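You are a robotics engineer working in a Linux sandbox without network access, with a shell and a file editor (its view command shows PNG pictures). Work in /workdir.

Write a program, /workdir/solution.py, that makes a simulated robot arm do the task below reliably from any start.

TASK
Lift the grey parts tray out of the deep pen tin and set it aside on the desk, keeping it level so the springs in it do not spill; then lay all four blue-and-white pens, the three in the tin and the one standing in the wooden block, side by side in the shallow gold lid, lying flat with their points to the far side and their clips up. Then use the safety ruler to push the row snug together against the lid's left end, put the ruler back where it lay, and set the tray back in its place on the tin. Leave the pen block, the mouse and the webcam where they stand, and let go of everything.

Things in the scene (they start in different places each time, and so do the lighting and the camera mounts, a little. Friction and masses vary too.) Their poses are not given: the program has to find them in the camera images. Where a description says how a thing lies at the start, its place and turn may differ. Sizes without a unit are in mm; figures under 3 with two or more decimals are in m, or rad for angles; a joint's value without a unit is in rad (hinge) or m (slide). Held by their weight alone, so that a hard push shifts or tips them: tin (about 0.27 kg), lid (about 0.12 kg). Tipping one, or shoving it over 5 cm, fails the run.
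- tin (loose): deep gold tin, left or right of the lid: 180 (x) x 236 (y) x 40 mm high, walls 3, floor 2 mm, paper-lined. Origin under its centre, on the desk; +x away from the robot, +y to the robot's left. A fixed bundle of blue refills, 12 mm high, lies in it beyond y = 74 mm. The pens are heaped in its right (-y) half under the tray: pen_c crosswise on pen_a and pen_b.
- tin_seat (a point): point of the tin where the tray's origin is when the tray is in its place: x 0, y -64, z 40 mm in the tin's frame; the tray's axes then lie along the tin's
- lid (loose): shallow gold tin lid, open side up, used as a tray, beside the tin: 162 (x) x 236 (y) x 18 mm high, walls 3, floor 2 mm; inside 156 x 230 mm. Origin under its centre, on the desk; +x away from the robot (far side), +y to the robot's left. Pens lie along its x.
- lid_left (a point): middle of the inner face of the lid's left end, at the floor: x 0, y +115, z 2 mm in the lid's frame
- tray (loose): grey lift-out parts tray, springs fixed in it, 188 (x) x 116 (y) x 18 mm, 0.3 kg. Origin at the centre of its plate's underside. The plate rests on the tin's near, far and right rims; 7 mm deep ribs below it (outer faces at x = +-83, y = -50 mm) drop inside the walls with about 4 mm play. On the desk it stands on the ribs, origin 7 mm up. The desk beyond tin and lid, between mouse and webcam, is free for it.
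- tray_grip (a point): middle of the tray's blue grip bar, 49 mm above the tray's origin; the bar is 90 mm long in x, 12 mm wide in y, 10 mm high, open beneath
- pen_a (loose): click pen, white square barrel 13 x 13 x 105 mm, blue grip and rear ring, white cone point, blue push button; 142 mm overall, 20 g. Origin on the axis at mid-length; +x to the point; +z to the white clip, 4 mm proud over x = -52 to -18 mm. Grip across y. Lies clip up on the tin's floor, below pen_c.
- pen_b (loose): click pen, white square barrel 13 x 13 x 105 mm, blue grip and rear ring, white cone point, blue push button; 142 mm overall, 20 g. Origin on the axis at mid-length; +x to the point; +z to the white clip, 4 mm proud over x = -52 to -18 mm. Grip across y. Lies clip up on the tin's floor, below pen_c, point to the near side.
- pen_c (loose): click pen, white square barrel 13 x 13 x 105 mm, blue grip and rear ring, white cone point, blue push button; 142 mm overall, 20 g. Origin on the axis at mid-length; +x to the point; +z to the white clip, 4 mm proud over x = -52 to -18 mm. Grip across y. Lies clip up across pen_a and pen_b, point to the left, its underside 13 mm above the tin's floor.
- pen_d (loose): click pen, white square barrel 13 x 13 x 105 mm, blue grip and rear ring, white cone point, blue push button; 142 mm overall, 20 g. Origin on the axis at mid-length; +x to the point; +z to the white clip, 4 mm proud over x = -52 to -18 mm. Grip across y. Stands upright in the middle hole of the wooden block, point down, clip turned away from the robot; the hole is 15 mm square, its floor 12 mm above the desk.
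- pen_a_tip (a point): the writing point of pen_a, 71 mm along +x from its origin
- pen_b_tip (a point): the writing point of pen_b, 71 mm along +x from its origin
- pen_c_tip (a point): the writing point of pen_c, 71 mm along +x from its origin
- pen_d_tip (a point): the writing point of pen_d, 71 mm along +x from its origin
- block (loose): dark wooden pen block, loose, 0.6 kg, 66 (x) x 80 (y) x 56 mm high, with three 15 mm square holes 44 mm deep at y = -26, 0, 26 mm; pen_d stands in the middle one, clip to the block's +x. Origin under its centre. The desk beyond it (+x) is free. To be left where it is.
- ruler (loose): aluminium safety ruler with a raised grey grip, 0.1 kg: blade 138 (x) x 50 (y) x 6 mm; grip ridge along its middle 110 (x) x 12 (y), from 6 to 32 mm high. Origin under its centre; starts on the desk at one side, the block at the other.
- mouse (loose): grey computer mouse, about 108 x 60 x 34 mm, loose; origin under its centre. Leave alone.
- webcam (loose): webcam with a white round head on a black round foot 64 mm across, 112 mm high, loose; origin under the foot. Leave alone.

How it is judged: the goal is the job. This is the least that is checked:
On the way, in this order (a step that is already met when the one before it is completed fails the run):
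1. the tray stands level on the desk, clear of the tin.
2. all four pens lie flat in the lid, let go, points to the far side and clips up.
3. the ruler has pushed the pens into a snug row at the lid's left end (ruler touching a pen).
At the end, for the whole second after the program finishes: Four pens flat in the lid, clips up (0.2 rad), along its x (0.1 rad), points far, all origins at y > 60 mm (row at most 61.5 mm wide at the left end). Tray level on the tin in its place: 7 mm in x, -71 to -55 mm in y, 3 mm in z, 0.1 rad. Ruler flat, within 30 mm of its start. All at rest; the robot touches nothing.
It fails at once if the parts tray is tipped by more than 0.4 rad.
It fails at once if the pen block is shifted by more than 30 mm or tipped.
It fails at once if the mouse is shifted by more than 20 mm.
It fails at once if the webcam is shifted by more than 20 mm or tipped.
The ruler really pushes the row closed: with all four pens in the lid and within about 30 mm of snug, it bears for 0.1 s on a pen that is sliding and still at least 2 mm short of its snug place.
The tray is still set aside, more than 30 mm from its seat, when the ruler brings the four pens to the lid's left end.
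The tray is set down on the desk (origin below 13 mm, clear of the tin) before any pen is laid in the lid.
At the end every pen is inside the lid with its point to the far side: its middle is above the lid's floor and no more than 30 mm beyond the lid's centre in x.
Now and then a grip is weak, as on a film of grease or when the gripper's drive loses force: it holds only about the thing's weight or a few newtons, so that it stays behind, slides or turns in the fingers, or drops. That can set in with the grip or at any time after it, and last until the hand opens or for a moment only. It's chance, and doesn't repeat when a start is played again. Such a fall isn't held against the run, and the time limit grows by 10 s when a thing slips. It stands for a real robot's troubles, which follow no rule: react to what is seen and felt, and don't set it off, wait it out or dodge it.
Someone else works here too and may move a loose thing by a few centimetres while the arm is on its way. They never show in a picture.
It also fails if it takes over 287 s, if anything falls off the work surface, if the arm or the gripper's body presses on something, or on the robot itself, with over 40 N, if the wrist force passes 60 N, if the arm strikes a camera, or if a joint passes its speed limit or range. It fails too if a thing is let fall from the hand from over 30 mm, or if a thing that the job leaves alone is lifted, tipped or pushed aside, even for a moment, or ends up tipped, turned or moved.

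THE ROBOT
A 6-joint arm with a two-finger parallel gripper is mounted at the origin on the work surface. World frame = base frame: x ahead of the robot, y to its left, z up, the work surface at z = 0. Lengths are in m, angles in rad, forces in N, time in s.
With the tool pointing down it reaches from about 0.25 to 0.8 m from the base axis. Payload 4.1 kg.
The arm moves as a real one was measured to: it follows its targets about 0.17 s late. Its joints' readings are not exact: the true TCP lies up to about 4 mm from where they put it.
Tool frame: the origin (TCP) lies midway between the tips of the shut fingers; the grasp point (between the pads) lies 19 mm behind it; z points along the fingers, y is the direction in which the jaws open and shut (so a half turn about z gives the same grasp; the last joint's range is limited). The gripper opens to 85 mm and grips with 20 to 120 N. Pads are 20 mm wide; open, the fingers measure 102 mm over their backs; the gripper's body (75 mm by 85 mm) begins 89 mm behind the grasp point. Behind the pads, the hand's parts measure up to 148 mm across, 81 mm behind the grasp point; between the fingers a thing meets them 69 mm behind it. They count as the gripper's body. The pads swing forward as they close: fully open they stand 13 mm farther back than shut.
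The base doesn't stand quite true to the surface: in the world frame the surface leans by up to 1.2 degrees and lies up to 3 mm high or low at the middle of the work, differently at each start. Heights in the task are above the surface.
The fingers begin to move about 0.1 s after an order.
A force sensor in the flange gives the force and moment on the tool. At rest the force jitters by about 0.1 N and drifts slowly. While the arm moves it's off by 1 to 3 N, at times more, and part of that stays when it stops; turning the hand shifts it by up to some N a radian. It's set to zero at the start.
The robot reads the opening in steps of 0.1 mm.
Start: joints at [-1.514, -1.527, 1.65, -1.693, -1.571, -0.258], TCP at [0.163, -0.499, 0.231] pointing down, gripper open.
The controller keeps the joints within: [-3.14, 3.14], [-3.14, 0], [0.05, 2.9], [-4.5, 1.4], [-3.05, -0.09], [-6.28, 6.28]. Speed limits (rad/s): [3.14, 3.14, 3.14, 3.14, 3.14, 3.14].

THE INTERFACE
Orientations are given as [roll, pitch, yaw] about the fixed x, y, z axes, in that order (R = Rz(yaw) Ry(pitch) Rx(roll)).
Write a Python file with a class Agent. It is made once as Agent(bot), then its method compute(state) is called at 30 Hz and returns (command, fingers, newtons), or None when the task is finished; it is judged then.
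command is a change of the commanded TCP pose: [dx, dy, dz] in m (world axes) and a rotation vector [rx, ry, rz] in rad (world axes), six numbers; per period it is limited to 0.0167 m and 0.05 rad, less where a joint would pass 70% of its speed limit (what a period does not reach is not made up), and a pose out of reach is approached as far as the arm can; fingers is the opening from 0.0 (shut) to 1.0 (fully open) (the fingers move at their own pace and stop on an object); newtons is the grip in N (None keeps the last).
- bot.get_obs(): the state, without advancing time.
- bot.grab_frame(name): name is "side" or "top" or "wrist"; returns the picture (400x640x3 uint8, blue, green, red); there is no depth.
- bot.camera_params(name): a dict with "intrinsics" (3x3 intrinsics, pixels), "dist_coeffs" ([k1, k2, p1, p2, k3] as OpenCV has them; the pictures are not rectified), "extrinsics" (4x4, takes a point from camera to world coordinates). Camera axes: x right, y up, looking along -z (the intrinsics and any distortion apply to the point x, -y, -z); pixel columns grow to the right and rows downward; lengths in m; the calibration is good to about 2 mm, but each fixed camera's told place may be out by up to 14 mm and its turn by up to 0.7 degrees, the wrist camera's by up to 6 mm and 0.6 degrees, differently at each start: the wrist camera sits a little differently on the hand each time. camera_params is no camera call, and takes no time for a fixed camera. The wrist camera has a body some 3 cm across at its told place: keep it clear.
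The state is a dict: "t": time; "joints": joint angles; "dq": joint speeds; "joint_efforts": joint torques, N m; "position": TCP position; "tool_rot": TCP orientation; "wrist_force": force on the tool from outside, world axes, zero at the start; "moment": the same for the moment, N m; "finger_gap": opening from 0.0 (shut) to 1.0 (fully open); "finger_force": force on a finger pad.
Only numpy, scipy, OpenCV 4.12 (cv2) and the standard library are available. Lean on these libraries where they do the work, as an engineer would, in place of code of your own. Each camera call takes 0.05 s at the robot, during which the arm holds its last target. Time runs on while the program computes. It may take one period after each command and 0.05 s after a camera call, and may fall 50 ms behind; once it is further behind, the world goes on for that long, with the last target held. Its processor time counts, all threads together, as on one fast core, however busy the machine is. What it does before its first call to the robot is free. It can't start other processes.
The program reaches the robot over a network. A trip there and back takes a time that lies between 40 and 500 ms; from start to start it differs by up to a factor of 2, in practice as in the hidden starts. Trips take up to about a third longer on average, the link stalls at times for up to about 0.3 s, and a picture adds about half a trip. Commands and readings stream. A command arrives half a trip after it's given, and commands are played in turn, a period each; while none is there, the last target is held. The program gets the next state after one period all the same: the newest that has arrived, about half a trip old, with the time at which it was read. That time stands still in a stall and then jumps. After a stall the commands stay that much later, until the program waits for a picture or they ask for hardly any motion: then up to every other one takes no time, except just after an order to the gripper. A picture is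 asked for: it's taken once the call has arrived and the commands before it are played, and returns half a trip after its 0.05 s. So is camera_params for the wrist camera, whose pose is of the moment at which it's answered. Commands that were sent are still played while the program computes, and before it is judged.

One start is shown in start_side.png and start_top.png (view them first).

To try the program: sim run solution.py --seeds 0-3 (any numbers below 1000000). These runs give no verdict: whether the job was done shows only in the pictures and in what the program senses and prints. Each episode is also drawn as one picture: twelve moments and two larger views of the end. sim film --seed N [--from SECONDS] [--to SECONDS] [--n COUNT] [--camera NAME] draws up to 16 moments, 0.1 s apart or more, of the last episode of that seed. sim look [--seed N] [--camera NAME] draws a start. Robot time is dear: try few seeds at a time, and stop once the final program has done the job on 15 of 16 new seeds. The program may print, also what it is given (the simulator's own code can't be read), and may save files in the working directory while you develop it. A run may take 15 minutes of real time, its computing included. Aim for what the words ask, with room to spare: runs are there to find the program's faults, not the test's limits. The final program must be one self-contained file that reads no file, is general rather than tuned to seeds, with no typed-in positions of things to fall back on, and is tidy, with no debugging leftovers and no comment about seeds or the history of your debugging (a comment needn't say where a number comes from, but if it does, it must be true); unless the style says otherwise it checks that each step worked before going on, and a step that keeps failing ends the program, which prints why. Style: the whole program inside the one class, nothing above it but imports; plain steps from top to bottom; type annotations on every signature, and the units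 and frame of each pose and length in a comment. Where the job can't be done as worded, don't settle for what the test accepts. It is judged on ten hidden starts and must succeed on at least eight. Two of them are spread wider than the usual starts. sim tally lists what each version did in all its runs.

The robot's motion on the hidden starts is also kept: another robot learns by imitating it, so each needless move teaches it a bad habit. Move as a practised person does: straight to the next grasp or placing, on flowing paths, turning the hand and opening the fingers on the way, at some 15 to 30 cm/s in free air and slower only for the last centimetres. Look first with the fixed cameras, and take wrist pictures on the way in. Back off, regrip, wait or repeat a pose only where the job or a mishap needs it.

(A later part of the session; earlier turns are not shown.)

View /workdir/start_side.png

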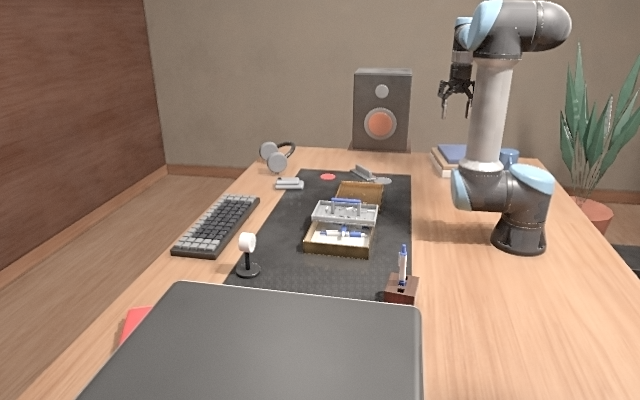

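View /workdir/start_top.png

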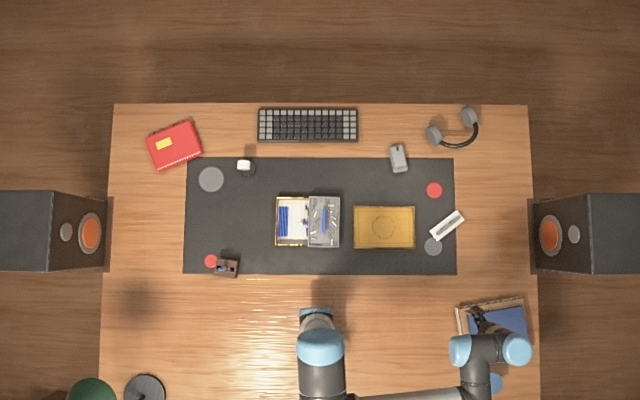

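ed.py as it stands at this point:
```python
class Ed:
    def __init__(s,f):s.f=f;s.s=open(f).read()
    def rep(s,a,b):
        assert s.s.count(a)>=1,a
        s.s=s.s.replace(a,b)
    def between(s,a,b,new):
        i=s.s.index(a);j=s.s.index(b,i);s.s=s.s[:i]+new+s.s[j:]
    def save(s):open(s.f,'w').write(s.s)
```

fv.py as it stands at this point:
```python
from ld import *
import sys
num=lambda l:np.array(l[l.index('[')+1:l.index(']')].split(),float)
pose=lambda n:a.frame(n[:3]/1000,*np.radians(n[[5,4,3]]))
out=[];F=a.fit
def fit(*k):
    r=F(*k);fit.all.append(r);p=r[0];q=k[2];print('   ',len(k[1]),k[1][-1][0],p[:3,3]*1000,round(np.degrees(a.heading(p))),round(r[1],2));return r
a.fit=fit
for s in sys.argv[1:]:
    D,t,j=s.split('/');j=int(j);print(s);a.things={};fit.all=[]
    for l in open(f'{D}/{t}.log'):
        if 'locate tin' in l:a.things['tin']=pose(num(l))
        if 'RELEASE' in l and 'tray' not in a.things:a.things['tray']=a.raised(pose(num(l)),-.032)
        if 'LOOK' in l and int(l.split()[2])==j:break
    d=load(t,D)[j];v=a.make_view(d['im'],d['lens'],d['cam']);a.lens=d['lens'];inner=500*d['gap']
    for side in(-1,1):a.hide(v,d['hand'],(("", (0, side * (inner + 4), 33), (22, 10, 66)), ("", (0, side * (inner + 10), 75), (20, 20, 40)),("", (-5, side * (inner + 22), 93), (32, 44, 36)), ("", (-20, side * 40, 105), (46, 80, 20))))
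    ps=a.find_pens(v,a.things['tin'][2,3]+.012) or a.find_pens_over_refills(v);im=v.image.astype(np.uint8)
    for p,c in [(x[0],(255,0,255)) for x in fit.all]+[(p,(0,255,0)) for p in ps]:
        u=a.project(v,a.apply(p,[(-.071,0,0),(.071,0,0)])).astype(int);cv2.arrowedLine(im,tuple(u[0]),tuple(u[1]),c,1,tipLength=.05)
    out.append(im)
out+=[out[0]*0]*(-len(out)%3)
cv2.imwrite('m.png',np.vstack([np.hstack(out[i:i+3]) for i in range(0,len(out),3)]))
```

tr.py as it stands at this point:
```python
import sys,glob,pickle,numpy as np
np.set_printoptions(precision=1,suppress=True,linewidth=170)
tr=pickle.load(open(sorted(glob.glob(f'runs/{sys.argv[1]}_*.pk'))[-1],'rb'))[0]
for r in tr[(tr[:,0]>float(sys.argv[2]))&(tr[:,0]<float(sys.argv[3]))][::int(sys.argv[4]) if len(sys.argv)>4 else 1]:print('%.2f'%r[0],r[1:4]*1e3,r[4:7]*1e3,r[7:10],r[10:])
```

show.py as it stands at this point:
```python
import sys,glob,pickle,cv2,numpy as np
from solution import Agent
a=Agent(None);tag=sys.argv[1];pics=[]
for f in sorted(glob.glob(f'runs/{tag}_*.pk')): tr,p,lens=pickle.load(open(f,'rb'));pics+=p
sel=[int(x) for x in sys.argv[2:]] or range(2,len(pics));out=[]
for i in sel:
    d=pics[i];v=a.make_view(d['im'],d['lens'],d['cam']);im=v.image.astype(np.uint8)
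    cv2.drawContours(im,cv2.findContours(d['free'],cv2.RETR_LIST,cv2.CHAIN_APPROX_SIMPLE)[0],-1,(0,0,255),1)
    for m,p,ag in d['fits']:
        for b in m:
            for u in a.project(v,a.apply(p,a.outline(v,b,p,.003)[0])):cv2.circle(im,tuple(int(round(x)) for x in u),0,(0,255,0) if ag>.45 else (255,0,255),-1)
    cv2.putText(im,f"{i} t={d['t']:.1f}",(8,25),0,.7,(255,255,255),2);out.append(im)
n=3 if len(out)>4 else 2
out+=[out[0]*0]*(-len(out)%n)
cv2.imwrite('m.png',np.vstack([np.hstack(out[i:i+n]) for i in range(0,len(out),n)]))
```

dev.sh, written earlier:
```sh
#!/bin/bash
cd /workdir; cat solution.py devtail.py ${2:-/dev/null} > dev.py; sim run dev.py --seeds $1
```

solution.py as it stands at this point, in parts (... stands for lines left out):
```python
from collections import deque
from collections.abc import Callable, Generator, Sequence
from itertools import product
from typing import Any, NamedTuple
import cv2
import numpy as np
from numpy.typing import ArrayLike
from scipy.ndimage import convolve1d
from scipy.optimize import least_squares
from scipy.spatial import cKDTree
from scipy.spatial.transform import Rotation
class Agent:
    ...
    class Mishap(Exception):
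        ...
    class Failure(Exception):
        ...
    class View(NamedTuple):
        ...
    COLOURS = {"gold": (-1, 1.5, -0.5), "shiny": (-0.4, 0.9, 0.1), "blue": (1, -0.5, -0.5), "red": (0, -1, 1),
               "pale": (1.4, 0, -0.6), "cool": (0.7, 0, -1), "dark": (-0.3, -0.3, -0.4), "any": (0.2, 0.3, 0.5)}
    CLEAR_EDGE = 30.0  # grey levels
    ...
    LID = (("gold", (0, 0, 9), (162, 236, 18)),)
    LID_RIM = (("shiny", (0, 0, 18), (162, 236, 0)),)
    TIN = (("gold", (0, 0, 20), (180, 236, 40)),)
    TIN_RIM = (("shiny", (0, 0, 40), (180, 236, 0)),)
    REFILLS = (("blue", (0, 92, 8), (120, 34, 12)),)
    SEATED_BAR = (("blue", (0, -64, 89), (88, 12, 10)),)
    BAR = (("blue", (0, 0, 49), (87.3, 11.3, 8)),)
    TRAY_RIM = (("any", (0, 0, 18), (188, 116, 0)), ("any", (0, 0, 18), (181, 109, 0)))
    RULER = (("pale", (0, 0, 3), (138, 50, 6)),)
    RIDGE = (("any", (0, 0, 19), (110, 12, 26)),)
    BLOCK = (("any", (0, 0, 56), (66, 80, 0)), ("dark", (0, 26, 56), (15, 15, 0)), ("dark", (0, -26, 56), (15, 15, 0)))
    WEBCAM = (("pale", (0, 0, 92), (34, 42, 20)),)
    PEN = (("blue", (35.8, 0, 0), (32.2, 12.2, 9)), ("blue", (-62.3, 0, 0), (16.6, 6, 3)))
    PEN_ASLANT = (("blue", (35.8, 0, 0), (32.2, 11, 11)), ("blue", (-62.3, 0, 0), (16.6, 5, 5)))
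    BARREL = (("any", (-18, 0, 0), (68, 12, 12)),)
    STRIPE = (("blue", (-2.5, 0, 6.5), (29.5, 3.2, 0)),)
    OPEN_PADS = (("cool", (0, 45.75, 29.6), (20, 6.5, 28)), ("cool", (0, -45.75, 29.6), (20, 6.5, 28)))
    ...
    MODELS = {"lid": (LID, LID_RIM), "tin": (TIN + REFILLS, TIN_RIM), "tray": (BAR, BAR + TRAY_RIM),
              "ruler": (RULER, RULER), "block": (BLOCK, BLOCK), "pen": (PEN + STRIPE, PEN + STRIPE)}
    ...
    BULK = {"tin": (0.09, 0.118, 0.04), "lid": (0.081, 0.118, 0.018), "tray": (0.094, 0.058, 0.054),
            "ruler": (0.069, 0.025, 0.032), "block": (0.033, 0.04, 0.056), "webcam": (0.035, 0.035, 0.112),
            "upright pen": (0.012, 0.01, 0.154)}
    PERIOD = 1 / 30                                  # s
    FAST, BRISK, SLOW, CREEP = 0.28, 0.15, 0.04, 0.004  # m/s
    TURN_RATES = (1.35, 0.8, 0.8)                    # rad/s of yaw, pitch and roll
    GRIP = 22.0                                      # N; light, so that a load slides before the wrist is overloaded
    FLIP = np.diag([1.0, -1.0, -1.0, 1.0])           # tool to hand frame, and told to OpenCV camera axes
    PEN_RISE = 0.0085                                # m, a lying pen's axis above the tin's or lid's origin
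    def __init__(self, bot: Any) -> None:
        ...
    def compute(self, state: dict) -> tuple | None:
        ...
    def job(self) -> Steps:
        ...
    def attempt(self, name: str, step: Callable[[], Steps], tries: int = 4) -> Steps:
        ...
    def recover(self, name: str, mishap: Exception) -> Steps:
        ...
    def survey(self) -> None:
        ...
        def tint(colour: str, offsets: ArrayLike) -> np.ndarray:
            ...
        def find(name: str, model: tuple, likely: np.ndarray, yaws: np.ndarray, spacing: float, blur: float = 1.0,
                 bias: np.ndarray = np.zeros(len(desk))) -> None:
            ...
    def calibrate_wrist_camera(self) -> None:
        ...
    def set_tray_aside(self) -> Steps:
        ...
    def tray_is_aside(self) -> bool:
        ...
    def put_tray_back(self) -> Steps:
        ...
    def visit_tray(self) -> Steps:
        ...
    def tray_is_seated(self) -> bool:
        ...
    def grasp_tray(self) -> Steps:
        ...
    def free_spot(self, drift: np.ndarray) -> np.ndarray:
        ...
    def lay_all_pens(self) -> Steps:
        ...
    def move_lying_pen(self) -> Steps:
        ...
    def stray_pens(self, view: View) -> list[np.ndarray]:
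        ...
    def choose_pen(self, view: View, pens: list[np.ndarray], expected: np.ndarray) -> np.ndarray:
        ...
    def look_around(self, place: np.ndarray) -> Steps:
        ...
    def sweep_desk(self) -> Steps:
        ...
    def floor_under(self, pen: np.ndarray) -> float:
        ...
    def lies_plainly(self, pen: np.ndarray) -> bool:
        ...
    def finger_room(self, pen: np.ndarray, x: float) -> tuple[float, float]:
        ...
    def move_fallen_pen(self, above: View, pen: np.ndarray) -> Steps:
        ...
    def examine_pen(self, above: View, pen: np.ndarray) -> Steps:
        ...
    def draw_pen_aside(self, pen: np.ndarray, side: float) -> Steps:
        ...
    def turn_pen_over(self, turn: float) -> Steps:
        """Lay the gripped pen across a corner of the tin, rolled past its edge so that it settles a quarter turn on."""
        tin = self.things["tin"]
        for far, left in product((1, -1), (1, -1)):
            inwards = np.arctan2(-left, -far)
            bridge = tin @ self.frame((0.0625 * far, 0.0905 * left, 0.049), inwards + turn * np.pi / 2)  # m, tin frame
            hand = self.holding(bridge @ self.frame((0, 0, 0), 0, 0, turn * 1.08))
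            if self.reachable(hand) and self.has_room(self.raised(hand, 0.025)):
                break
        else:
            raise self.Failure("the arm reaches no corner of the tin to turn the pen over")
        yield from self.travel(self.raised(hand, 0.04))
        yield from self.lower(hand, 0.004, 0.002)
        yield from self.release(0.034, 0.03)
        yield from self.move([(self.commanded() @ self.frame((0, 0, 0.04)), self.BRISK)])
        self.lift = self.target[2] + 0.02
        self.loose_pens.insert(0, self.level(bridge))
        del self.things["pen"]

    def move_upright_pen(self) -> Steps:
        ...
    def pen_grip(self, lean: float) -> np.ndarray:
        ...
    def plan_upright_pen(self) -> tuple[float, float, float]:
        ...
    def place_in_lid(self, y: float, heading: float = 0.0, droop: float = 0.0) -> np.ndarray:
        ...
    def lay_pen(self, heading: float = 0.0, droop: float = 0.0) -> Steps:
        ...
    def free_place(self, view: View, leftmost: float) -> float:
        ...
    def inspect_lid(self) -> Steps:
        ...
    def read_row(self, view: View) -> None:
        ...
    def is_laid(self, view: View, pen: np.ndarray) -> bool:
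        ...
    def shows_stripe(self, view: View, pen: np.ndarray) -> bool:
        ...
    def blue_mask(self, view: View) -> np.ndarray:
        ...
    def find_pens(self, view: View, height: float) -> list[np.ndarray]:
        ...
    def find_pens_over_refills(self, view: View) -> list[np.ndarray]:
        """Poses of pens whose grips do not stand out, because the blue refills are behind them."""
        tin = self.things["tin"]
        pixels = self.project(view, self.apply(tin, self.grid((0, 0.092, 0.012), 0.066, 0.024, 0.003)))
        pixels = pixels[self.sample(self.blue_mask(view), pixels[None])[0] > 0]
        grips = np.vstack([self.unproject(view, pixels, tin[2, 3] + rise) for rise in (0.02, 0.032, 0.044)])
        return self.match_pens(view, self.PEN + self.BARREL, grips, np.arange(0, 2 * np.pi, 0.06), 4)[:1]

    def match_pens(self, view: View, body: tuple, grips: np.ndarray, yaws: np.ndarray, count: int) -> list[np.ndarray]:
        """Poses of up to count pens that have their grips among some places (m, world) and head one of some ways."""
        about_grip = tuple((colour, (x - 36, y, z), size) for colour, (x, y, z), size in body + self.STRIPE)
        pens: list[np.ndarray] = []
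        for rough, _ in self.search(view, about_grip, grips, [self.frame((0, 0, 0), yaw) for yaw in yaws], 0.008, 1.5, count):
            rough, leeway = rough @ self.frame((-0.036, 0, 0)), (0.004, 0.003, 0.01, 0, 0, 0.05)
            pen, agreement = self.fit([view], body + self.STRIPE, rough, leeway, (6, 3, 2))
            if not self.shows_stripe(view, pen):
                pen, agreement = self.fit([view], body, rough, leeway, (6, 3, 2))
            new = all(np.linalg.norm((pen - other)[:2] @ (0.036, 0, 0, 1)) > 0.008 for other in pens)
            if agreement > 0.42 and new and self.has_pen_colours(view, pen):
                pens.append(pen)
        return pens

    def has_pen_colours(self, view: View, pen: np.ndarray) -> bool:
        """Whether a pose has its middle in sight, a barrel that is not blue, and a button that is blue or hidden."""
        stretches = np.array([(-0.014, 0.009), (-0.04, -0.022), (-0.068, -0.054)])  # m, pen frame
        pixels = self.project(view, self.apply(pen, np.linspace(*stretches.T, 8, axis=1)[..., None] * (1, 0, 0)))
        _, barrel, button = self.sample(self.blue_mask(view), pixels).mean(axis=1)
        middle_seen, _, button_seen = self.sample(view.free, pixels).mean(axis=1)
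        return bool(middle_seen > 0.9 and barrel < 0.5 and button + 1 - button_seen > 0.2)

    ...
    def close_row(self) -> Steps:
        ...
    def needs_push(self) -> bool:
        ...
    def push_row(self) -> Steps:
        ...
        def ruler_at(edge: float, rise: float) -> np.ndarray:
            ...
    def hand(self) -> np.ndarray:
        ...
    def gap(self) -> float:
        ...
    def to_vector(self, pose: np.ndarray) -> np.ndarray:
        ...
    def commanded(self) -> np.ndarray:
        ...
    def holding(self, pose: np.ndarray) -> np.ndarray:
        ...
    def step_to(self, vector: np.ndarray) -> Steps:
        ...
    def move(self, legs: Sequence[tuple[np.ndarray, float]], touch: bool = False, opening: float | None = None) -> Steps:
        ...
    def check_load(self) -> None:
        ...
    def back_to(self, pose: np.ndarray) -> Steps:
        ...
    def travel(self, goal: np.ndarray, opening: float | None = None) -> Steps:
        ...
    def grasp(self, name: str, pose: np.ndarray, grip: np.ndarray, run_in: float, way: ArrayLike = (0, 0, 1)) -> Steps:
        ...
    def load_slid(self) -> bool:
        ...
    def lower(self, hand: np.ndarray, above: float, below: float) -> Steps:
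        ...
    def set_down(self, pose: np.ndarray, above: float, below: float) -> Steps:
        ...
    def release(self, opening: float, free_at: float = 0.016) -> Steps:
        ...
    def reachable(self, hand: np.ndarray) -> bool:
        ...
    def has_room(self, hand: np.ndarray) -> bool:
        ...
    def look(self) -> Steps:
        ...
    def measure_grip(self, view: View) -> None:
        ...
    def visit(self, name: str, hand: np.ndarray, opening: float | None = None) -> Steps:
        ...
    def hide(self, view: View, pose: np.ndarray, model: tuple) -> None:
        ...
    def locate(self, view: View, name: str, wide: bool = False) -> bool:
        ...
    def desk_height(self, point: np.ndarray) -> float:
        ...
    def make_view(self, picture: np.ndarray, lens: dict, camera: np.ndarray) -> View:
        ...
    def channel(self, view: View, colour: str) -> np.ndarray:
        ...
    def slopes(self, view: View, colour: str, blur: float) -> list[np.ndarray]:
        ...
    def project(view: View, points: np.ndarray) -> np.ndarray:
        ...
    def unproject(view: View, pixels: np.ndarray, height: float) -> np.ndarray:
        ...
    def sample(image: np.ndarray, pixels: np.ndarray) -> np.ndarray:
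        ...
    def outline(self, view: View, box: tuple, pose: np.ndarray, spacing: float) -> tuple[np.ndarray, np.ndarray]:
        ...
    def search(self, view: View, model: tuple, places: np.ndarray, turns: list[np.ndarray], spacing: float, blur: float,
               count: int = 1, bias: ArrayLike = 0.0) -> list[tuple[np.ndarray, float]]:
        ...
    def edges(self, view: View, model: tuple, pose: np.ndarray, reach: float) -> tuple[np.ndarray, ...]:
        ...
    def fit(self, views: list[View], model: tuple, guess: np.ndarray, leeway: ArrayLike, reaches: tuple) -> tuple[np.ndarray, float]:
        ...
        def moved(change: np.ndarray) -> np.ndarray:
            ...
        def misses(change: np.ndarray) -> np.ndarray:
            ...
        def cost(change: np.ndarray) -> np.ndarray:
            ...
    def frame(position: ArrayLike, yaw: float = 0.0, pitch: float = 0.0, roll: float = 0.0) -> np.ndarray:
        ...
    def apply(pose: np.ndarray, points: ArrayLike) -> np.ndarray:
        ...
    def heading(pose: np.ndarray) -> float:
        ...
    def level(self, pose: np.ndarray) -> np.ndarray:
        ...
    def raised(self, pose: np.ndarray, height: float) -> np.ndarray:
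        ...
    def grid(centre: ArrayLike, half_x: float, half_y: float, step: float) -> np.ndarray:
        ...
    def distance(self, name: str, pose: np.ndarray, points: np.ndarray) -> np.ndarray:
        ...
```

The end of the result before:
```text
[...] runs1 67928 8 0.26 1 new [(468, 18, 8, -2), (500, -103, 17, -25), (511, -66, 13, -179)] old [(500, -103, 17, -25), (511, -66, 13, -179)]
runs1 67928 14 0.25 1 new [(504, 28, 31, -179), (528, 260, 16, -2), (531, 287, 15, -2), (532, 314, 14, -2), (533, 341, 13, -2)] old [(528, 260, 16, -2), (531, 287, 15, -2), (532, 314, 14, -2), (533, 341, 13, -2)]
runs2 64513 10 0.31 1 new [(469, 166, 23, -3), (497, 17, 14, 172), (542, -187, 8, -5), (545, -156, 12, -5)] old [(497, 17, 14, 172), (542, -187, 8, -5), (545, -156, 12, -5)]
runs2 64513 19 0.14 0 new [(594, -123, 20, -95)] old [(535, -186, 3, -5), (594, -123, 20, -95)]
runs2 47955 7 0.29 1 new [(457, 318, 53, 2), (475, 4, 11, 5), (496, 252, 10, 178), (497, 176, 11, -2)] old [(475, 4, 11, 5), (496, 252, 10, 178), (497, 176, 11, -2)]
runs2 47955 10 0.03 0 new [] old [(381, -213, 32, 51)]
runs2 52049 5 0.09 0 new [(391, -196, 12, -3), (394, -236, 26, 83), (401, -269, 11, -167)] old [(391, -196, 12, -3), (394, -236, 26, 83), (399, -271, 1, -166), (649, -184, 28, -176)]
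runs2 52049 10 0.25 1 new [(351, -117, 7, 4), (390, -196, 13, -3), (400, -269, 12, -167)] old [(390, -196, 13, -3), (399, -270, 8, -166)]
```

```bash
cd /workdir && cat > e.py <<'E'
from ed import Ed
e=Ed('solution.py')
e.rep('''        grips = np.vstack([self.unproject(view, pixels, tin[2, 3] + rise) for rise in (0.02, 0.032, 0.044)])
        return self.match_pens(view, self.PEN + self.BARREL, grips, np.arange(0, 2 * np.pi, 0.06), 4)[:1]
''','''        pens = [pen for rise, pitch in ((0.047, -0.3), (0.047, 0), (0.022, -0.1))  # m and rad: on the rim, or on the refills
                for pen in self.match_pens(view, self.PEN + self.BARREL, self.unproject(view, pixels, tin[2, 3] + rise),
                                           np.arange(0, 2 * np.pi, 0.05), 2, pitch, 0.55)]
        return [self.level(pen) for pen in pens[:1]]
''')
e.rep('''yaws: np.ndarray, count: int) -> list[np.ndarray]:
        """Poses of up to count pens that have their grips among some places (m, world) and head one of some ways."""''','''yaws: np.ndarray, count: int,
                   pitch: float = 0.0, least: float = 0.42) -> list[np.ndarray]:
        """Poses of up to count pens with their grips among some places (m, world), whose outlines agree at least so well."""''')
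e.rep("[self.frame((0, 0, 0), yaw) for yaw in yaws], 0.008, 1.5, count)","[self.frame((0, 0, 0), yaw, pitch) for yaw in yaws], 0.008, 1.5, count)")
e.rep("agreement > 0.42 and new","agreement > least and new")
e.rep("self.apply(pen, np.linspace(*stretches","self.apply(pen, np.linspace(*stretches")
e.save()
E
python3 e.py; python3 fv.py runs/00131/9 runs/00131/23;python3 fp.py runs runs1 runs2 | grep " 1 new"
```

```text
runs/00131/9
    4 blue [445. -98.  41.] -100 0.64
    4 blue [ 481. -159.   33.] -1 0.28
    4 blue [445. -95.  34.] -100 0.72
    4 blue [ 464. -134.   49.] -10 0.35
    4 blue [445. -96.  31.] -100 0.69
    4 blue [ 459. -160.   11.] 172 0.33
runs/00131/23
    4 blue [445. -98.  40.] -100 0.65
    4 blue [ 464. -156.   39.] -3 0.33
    4 blue [ 462. -154.   52.] -5 0.42
    3 any [ 462. -154.   53.] -5 0.52
    4 blue [ 463. -146.   52.] -2 0.32
    3 any [ 463. -146.   52.] -2 0.39
    4 blue [445. -95.  31.] -100 0.67
    4 blue [ 482. -161.   18.] -2 0.33
runs 00131 9 0.40 1 new [(445, -98, 41, -100)] old []
runs 00131 10 0.40 1 new [(444, -97, 45, -100)] old []
runs 00131 13 0.42 1 new [(446, -93, 50, -100), (463, 114, 5, -4), (466, 142, 5, -4), (468, 170, 4, -4)] old [(463, 114, 5, -4), (466, 142, 5, -4), (468, 170, 4, -4)]
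runs 00131 14 0.46 1 new [(442, -108, 33, -105)] old []
runs 00131 16 0.44 1 new [(444, -104, 36, -101), (463, 113, 4, -4), (466, 142, 3, -4), (468, 170, 4, -4)] old [(463, 113, 4, -4), (466, 142, 3, -4), (468, 170, 4, -4)]
runs 00131 19 0.44 1 new [(444, -102, 41, -101), (463, 113, 6, -4), (466, 142, 5, -4), (468, 170, 3, -4)] old [(463, 113, 6, -4), (466, 142, 5, -4), (468, 170, 3, -4)]
runs 00131 21 0.45 1 new [(444, -98, 43, -100)] old []
runs 00131 22 0.46 1 new [(444, -97, 41, -100)] old [(444, -95, 41, -101), (462, 114, 13, -6)]
runs 00131 23 0.42 1 new [(445, -98, 40, -100)] old []
runs 00131 24 0.44 1 new [(444, -97, 47, -100)] old [(444, -95, 41, -101), (462, 114, 13, -5), (535, 134, 15, 176)]
runs 70296 9 0.52 1 new [(512, -103, 10, 170), (523, 34, 38, -46), (573, -19, 45, 131)] old [(512, -103, 10, 170), (571, -20, 43, 129)]
runs 70296 11 0.44 1 new [(512, -103, 10, 170), (575, -18, 52, 132), (575, -18, 55, 131)] old [(512, -103, 10, 170), (575, -18, 52, 132)]
runs1 28771 12 0.43 1 new [(468, 128, 14, -4), (470, 154, 14, -3), (471, 181, 14, -4), (473, 208, 13, -4), (524, -95, 27, 174)] old [(468, 128, 14, -4), (470, 154, 14, -3), (471, 181, 14, -4), (473, 208, 13, -4)]
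runs1 67928 14 0.45 1 new [(508, 38, 42, 166), (528, 260, 16, -2), (531, 287, 15, -2), (532, 314, 14, -2), (533, 341, 13, -2)] old [(528, 260, 16, -2), (531, 287, 15, -2), (532, 314, 14, -2), (533, 341, 13, -2)]
```

```bash
cd /workdir && python3 - <<'E'
from ed import Ed
e=Ed('solution.py')
e.rep("for far, left in product((1, -1), (1, -1)):","for left, far in product((-1, 1), (1, -1)):")
e.save()
E
mkdir -p runs3; mv runs/* runs3; ./dev.sh 11 x.py; ./dev.sh 15-19 x.py
```

```text
seed 11: ran (107.08 s, 1.27 s of it while the program computed)
  peaks (forces smoothed over 0.04 s; joint_speed as a share of its limit): {'wrist_N': 18.62, 'joint_speed': 0.6}
  printed:
    tag 00131
    will drop ('pen', 3) 41
    34.7 s, laying the pens: the pen slipped out of the fingers
    40.5 examine [ 397.1  -88.7    2.4    0.    -1.2 -149.3] -1.0
    56.5 examine [ 397.1 -322.6   45.9    0.    -0.1  -51. ] 0
    ['  91.1 ROW [109.   69.9  82.8  95.2] 0', '  98.6 SEAT [-215.3  -66.     5.7   -0.4   -0.     0.1]', ' 105.6 SEAT [  1.2 -62.8  39.8  -0.4   0.2   0.1]'] ['-0.4', '0.3', '1.2']
seed 11 drawn, picture: /workdir/pics/film_31_11.png
1 run
seed 15: ran (91.57 s, 1.23 s of it while the program computed)
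  peaks (forces smoothed over 0.04 s; joint_speed as a share of its limit): {'wrist_N': 18.66, 'joint_speed': 0.56}
  printed:
    tag 16271
    15.1 examine [ 550.6 -289.9   17.8    0.    -1.9   90.6] 0
    will drop ('pen', 3) 20
    41.9 s, laying the pens: the pen slipped out of the fingers
    ['  74.2 ROW [108.7  69.3  95.3  82.4] 0', '  81.9 SEAT [-219.6   46.2    8.6    0.6    0.9   -0.1]', '  90.1 SEAT [  0.2 -61.8  37.1   0.7   0.2  -0.2]'] ['-2.8', '0.2', '-3.3']
seed 16: stopped at 37.95 s: the force at the wrist passed 60 N (37.95 s, 0.95 s of it while the program computed)
  peaks (forces smoothed over 0.04 s; joint_speed as a share of its limit): {'wrist_N': 61.69, 'joint_speed': 0.44}; upsets: ['lid was moved 20 mm at 2.7 s']
  printed:
    tag 19027
    will drop ('pen', 2) 33
    23.9 s, laying the pens: the pen slipped out of the fingers
    29.5 examine [532.9 -74.2  14.3   0.   -0.4   3.9] 0
seed 17: ran (86.48 s, 1.16 s of it while the program computed)
  peaks (forces smoothed over 0.04 s; joint_speed as a share of its limit): {'wrist_N': 15.94, 'joint_speed': 0.54}
  printed:
    tag 36550
    will drop ('pen', 4) 36
    42.8 s, laying the pens: the pen slipped out of the fingers
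    48.3 examine [ 431.  -242.2   22.1    0.2   16.2   34.6] 0
    ['  70.6 ROW [108.7  82.3  69.6  95.4] 0', '  78.1 SEAT [-215.7  -41.4    6.7   -0.4    0.3    0. ]', '  85.1 SEAT [  1.  -62.1  38.3   0.1   0.2  -0.2]'] ['-2.3', '0.4', '-2.0']
seed 18: ran (105.46 s, 2.45 s of it while the program computed)
  peaks (forces smoothed over 0.04 s; joint_speed as a share of its limit): {'wrist_N': 10.99, 'joint_speed': 0.49}; upsets: ['lid was moved 35 mm at 3.6 s']
  printed:
    tag 05843
    will drop ('pen', 2) 19
    24.6 s, laying the pens: the pen slipped out of the fingers
    28.4 examine [619.4 189.4  14.4   0.   -1.4   3.9] 1.0
    44.2 examine [ 676.3  172.    54.2   -0.    -0.4 -139.5] 0
    68.4 s, laying the pens: no loose pen is to be seen here
    ['  89.9 ROW [108.9  69.7  94.9  82.7] 0', '  97.1 SEAT [-217.5  -63.6    6.1   -0.1    0.6   -0.1]', ' 104.0 SEAT [  0.9 -61.5  38.4   0.4  -0.4  -0.2]'] ['-5.1', '0.3', '-1.4']
seed 19: ran (100.21 s, 1.64 s of it while the program computed)
  peaks (forces smoothed over 0.04 s; joint_speed as a share of its limit): {'wrist_N': 14.58, 'joint_speed': 0.53}
  printed:
    tag 28759
    will drop ('pen', 3) 40
    32.2 s, laying the pens: the pen slipped out of the fingers
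    37.5 examine [525.1 220.4  13.1  -0.   -0.6 147.2] -1.0
    53.2 examine [557.5 176.1  50.3   0.   -1.3  38.6] 0
    ['  84.6 ROW [ 69.9 109.2  96.   82.9] 0', '  91.7 SEAT [-215.2  -60.8    4.2    0.3   -0.3   -0.3]', '  98.8 SEAT [  0.9 -61.8  38.2   0.7   0.2  -0.2]'] ['-3.4', '0.3', '-2.3']
seed 15 drawn, picture: /workdir/pics/film_36_15.png
seed 16 drawn, picture: /workdir/pics/film_36_16.png
seed 17 drawn, picture: /workdir/pics/film_36_17.png
seed 18 drawn, picture: /workdir/pics/film_36_18.png
seed 19 drawn, picture: /workdir/pics/film_36_19.png
5 run
```

```bash
cd /workdir && awk '$1>11 && $1<16' runs/16271.log | cut -c1-100; echo; awk '$1>22' runs/19027.log | cut -c1-100; python3 tr.py 19027 30 40 4;  awk '$1>53 && $1<69' runs/05843.log | cut -c1-100; python3 show.py 19027 7 8 9 10; sim film --seed 16 --from 30 --to 38 --n 12 --camera wrist
```

View /workdir/m.png

```text
  13.4 LOOK 4 [ 541.2 -328.    91.5   -0.    -0.    85. ] gap 23.9
  13.4    fit locate tin [ 550.  -251.5   -4.8    0.     0.    -5.1] 0.92
  13.4    fit locate tin [ 549.8 -251.5   -4.5    0.6   -0.2   -5. ] 1.0
  13.4    fit match_pens  [ 550.7 -290.5   23.2    0.     0.    91. ] 0.96
  13.4    fit match_pens  [ 555.4 -256.8    3.9    0.     0.   171.2] 0.88
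  13.4    fit match_pens  [ 539.3 -323.4    1.3    0.     0.    -8.4] 0.86
  13.4    fit choose_pen  [ 550.8 -290.5   23.2    0.     0.    91.1] 0.99
  13.4    room 0 58.7 1.0
  15.1 LOOK 5 [ 592.9 -334.8  108.7   25.8   -0.    91.1] gap 23.9
  15.1    fit examine_pen  [ 550.6 -289.9   17.8    0.    -1.9   90.6] 0.77
  15.1 EXAMINE [ 550.6 -289.9   17.8    0.    -1.9   90.6] 0
  15.1    room -7 52.8 1.0
  15.1    room -4 56.0 1.0
  15.1    room 0 59.2 1.0
  15.1    room 4 59.9 -1.0
  15.1    room 7 60.2 -1.0
  15.1    room 11 60.6 -1.0
  15.1    room 14 61.1 -1.0
  15.1    room 18 61.4 -1.0
  15.1    room 21 61.7 -1.0
  15.1    room 0 59.2 1.0

  22.3 GRASP pen [526.6 143.8   9.    0.    0.    3.1] 10.9 25
  23.9 MISHAP laying the pens the pen slipped out of the fingers
  23.9 RELEASE [ 500.4 -103.2   77.8    0.     0.     4.1]
  26.0 LOOK 7 [474.2 -30.6 101.   -0.   -0.    3.8] gap 23.9
  26.0    fit locate lid [ 542.1 -201.2   -3.5    0.     0.     4.1] 0.57
  26.0    fit locate lid [ 541.7 -198.7   -5.    -0.4    0.     4.1] 0.86
  26.0    fit match_pens  [532.6 -73.8  13.8   0.    0.    4. ] 0.99
  26.0    fit match_pens  [509.2   4.   13.9   0.    0.    3.7] 0.58
  26.0    fit match_pens  [509.2   4.   13.9   0.    0.    3.7] 0.94
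  26.0    fit match_pens  [ 520.1   69.2   11.8    0.     0.  -171.2] 0.93
  26.0    fit choose_pen  [532.6 -73.9  13.8   0.    0.    4. ] 0.99
  27.4 LOOK 8 [497.7 -76.3  88.8   0.    0.    4. ] gap 23.9
  27.4    fit locate lid [ 549.2 -197.4   -9.5    0.     0.     4.2] 0.55
  27.4    fit locate lid [ 549.7 -197.6  -12.2   -1.    -0.     4. ] 0.71
  27.4    fit match_pens  [ 620.1   83.9   19.2    0.     0.  -172.9] 0.2
  27.4    fit match_pens  [ 620.1   83.9   19.2    0.     0.  -172.9] 0.26
  27.4    fit match_pens  [532.6 -73.7  14.7   0.    0.    4.2] 0.99
  27.4    fit match_pens  [509.3   4.1  11.9   0.    0.    3.2] 0.66
  27.4    fit match_pens  [509.3   4.1  11.9   0.    0.    3.2] 0.94
  27.4    fit match_pens  [ 520.1   68.4   12.9    0.     0.  -171.2] 0.98
  27.4    fit match_pens  [460.1  60.6  12.8   0.    0.    6.1] 0.28
  27.4    fit match_pens  [461.6  61.5  12.5   0.    0.    5.1] 0.37
  27.4    fit match_pens  [460.1  60.6  12.8   0.    0.    6.1] 0.28
  27.4    fit match_pens  [461.6  61.5  12.5   0.    0.    5.1] 0.37
  27.4    fit match_pens  [460.1  60.6  12.8   0.    0.    6.1] 0.28
  27.4    fit match_pens  [461.6  61.5  12.5   0.    0.    5.1] 0.37
  27.4    fit match_pens  [460.1  60.6  12.8   0.    0.    6.1] 0.28
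  27.4    fit match_pens  [461.6  61.5  12.5   0.    0.    5.1] 0.37
  27.4    fit match_pens  [404.    3.9  10.7   0.    0.    1.3] 0.48
  27.4    fit match_pens  [404.    3.9  10.7   0.    0.    1.3] 0.48
  27.4    fit choose_pen  [532.5 -73.8  14.2   0.    0.    4.2] 0.98
  27.4    room 0 72.5 1.0
  27.4 cpu 0.32
  29.5 LOOK 9 [ 492.1 -138.1   86.8   40.1   -0.     4.2] gap 23.9
  29.5    fit examine_pen  [532.9 -74.2  14.3   0.   -0.4   3.9] 0.89
  29.5 EXAMINE [532.9 -74.2  14.3   0.   -0.4   3.9] 0
  29.5    room -7 56.0 1.0
  29.5    room -4 56.0 1.0
  29.5    room 0 56.0 1.0
  29.5    room 4 56.0 1.0
  29.5    room 7 56.0 1.0
  29.5    room 11 56.0 1.0
  29.5    room 14 56.0 1.0
  29.5    room 18 56.0 1.0
  29.5    room 21 56.0 1.0
  29.5    room 0 56.0 1.0
30.04 [ 493.7 -135.9   85.7] [ 507.6 -113.8   78.2] [ 3.7  3.  -0.3] [21.6  0.  20. ]
30.17 [ 497.  -130.6   83.7] [ 513.9 -104.    74.8] [ 1.3  2.  -1.1] [20.1  0.  20. ]
30.31 [ 502.6 -121.4   80.3] [520.1 -94.3  71.4] [3.3 2.6 0. ] [20.1  0.  20. ]
30.43 [ 508.2 -112.5   77.1] [526.2 -84.6  68. ] [2.1 3.3 0.3] [20.1  0.  20. ]
30.57 [ 514.3 -102.8   73.6] [531.  -77.   65.3] [2.7 2.4 1.6] [20.1  0.  20. ]
30.70 [520.5 -93.1  70.1] [532.8 -74.3  64.3] [3.1 1.2 0.6] [20.1  0.  20. ]
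30.83 [526.3 -83.8  67. ] [532.9 -74.2  64.2] [1.9 2.2 1.3] [20.1  0.  20. ]
30.97 [530.5 -77.2  65.1] [532.9 -74.2  61.3] [2.7 2.7 0.8] [20.1  0.  20. ]
31.10 [532.3 -74.7  64.5] [532.9 -74.2  48.8] [3.  2.9 0. ] [20.1  0.  20. ]
31.23 [532.8 -74.2  63.7] [532.9 -74.2  33. ] [2.4 2.1 0.7] [20.1  0.  20. ]
31.37 [533.  -74.2  58.3] [532.9 -74.2  24.6] [2.7 2.8 1.6] [20.1  0.  20. ]
31.51 [533.  -74.2  44.8] [532.9 -74.2  21.9] [3.6 2.7 0.1] [20.1  0.  20. ]
31.63 [532.9 -74.2  32.8] [532.9 -74.2  21.2] [2.8 1.9 0.8] [20.1  0.  20. ]
31.77 [532.9 -74.1  25.5] [532.9 -74.2  20.7] [ 2.4  2.4 -0.4] [20.1  0.  20. ]
31.91 [532.8 -74.1  22.3] [532.9 -74.2  20.1] [3.2 2.4 0.4] [20.1  0.  20. ]
32.04 [532.9 -74.1  21.2] [532.9 -74.2  19.6] [3.3 2.1 0.7] [20.1  0.  20. ]
32.17 [532.9 -74.2  20.6] [532.9 -74.2  19.1] [2.7 1.8 0.2] [20.1  0.  20. ]
32.31 [532.9 -74.2  20. ] [532.9 -74.2  18.5] [2.8 2.3 0.4] [20.1  0.  20. ]
32.44 [532.9 -74.2  19.5] [532.9 -74.2  18. ] [2.5 2.2 0.3] [20.1  0.  20. ]
32.57 [532.9 -74.1  19. ] [532.9 -74.2  17.5] [2.6 2.4 0.5] [20.1  0.  20. ]
32.70 [532.9 -74.2  18.5] [532.9 -74.2  16.9] [2.7 1.8 0.3] [20.1  0.  20. ]
32.84 [532.9 -74.2  17.9] [532.9 -74.2  16.4] [2.6 1.9 0.5] [20.1  0.  20. ]
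32.98 [532.9 -74.2  17.4] [532.9 -74.2  15.9] [2.6 1.8 0.3] [20.1  0.  20. ]
33.11 [532.9 -74.2  16.8] [532.9 -74.2  15.3] [2.9 1.4 0.4] [20.1  0.  20. ]
33.24 [532.9 -74.2  16.3] [532.9 -74.2  14.8] [2.7 2.1 0.3] [20.1  0.  20. ]
33.38 [532.9 -74.2  15.8] [532.9 -74.2  14.3] [3.  2.  0.1] [20.1  0.  20. ]
33.50 [532.9 -74.2  15.3] [532.9 -74.2  13.7] [2.8 1.9 0.3] [20.1  0.  20. ]
33.63 [532.9 -74.2  14.7] [532.9 -74.2  13.2] [2.7 2.1 0.2] [20.1  0.  20. ]
33.77 [532.9 -74.1  14.2] [532.9 -74.2  12.7] [2.4 1.7 0.3] [20.1  0.  20. ]
33.90 [532.9 -74.2  13.7] [532.9 -74.2  12.1] [2.5 1.9 0.2] [20.1  0.  20. ]
34.03 [532.9 -74.2  13.1] [532.9 -74.2  11.6] [2.4 1.6 0. ] [20.1  0.  20. ]
34.17 [532.9 -74.2  12.6] [532.9 -74.2  11.1] [ 2.3  2.4 -0.1] [20.1  0.  20. ]
  55.0 RELEASE [620.6  40.6  12.5  -0.   -0.    0.8]
  58.6 LOOK 12 [664.9 259.1  88.9  -0.   -0.  166.7] gap 23.9
  58.6    fit locate tin [625.7 263.7   7.2   0.    0.   -5.1] 0.9
  58.6    fit locate tin [625.7 263.3   7.    0.7  -1.1  -5. ] 0.98
  58.6    fit match_pens  [631.2 265.3  18.9   0.    0.  166.5] 1.0
  58.6    fit match_pens  [ 602.8   69.6   13.4    0.     0.  -179.4] 0.41
  58.6    fit match_pens  [619.7  72.8  16.9   0.    0.   -0.3] 0.94
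  58.6    fit match_pens  [606.1  82.3  28.3   0.    0.   -0.5] 0.45
  58.6    fit match_pens  [606.1  82.3  28.3   0.    0.   -0.5] 0.45
  58.6    fit match_pens  [606.1  82.3  28.3   0.    0.   -0.5] 0.45
  58.6    fit match_pens  [606.1  82.3  28.3   0.    0.   -0.5] 0.45
  58.6    fit match_pens  [618.3  50.7  22.8   0.    0.   -0.8] 0.97
  58.6    fit match_pens  [618.1  50.5  23.4   0.    0.    0.2] 0.99
  58.6    fit match_pens  [604.8  56.3  29.5   0.    0.    0.1] 0.48
  58.6    fit match_pens  [604.8  56.3  29.5   0.    0.    0.1] 0.48
  58.6    fit match_pens  [604.8  56.3  29.5   0.    0.    0.1] 0.48
  58.6    fit match_pens  [604.8  56.3  29.5   0.    0.    0.1] 0.48
  58.6    fit match_pens  [604.8  56.3  29.5   0.    0.    0.1] 0.48
  58.6    fit match_pens  [604.8  56.3  29.5   0.    0.    0.1] 0.48
  58.6    fit match_pens  [604.8  56.3  29.5   0.    0.    0.1] 0.48
  58.6    fit match_pens  [604.8  56.3  29.5   0.    0.    0.1] 0.48
  58.6    fit choose_pen  [631.7 264.9  15.6   0.    0.  166.5] 0.96
  58.6    room 0 59.4 -1.0
  58.6 cpu 0.36
  60.5 GRASP pen [631.7 264.9  11.4   0.    0.  166.5] 10.9 24
  64.0    inhand [-0.   0.   4.2  0.   0.  -0.1] 0.91 was [0.  0.  4.2 0.  0.  0. ]
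  64.0 LOOK 13 [586.4  12.3  86.2   0.    0.    0.7] gap 10.9
  64.0    fit locate lid [622.1 -22.4   5.    0.    0.    0.6] 0.93
  64.0    fit locate lid [621.9 -22.6   5.7   0.4  -1.1   0.6] 1.0
  65.1 RELEASE [621.4  12.3  11.8   0.    0.    0.6]
  67.0 LOOK 14 [571.1  82.6 103.3  -0.   -0.   -0.6] gap 23.9
  67.0    fit locate lid [621.3 -21.7   5.1   0.    0.    0.6] 0.96
  67.0    fit locate lid [621.2 -21.9   5.5   0.3  -1.1   0.7] 1.0
  67.0    fit match_pens  [620.6  69.6  16.4   0.    0.    0.3] 0.99
  67.0    fit match_pens  [620.6  40.7  13.6   0.    0.    0.4] 0.99
  67.0    fit match_pens  [620.5  12.9  15.1   0.    0.   -0.3] 0.93
  68.4 LOOK 15 [566.1  82.8 209.9   0.   -0.   -0.6] gap 23.9
  68.4    fit locate lid [621.2 -21.2   6.5   0.    0.    0.5] 0.99
  68.4    fit locate lid [621.2 -21.7   6.    0.4  -0.9   0.6] 1.0
  68.4    fit match_pens  [621.   40.8  12.1   0.    0.    0.5] 0.99
  68.4    fit match_pens  [621.1  12.4  11.8   0.    0.   -0.3] 0.99
  68.4    fit match_pens  [620.9  69.9  11.8   0.    0.    0.6] 0.97
  68.4    fit match_pens  [637.6 326.8  41.6   0.2 -17.2 -16.8] 0.46
  68.4    fit match_pens  [637.3 325.7  43.1   0.2 -17.2 -16.8] 0.56
  68.4    fit match_pens  [640.5 344.9  40.6  -0.2 -17.2 -21.4] 0.46
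  68.4    fit match_pens  [669.1 335.1  47.9   0.    0.  175.8] 0.38
  68.4    fit match_pens  [669.  335.   47.9   0.    0.  175.7] 0.46
  68.4    fit match_pens  [ 700.3  352.8   54.2    0.     0.  -121.1] 0.34
  68.4    fit match_pens  [ 700.3  352.8   54.2    0.     0.  -121.1] 0.34
  68.4    fit match_pens  [ 674.1  346.4   32.6    0.    -5.7 -180. ] 0.37
  68.4    fit match_pens  [674.3 346.7  32.    0.1  -5.7 179.9] 0.44
  68.4    fit match_pens  [691.  379.   20.1  -0.3  -5.7 -98.7] 0.55
  68.4    fit match_pens  [690.9 379.1  19.9  -0.4  -5.7 -98.5] 0.61
  68.4 MISHAP laying the pens no loose pen is to be seen here
  68.4 RELEASE [566.1  82.8 209.9   0.   -0.   -0.6]
  68.4 cpu 0.58
picture: /workdir/pics/part_0_16.png
Traceback (most recent call last):
  File "/workdir/show.py", line 7, in <module>
    d=pics[i];v=a.make_view(d['im'],d['lens'],d['cam']);im=v.image.astype(np.uint8)
      ~~~~^^^
IndexError: list index out of range
```

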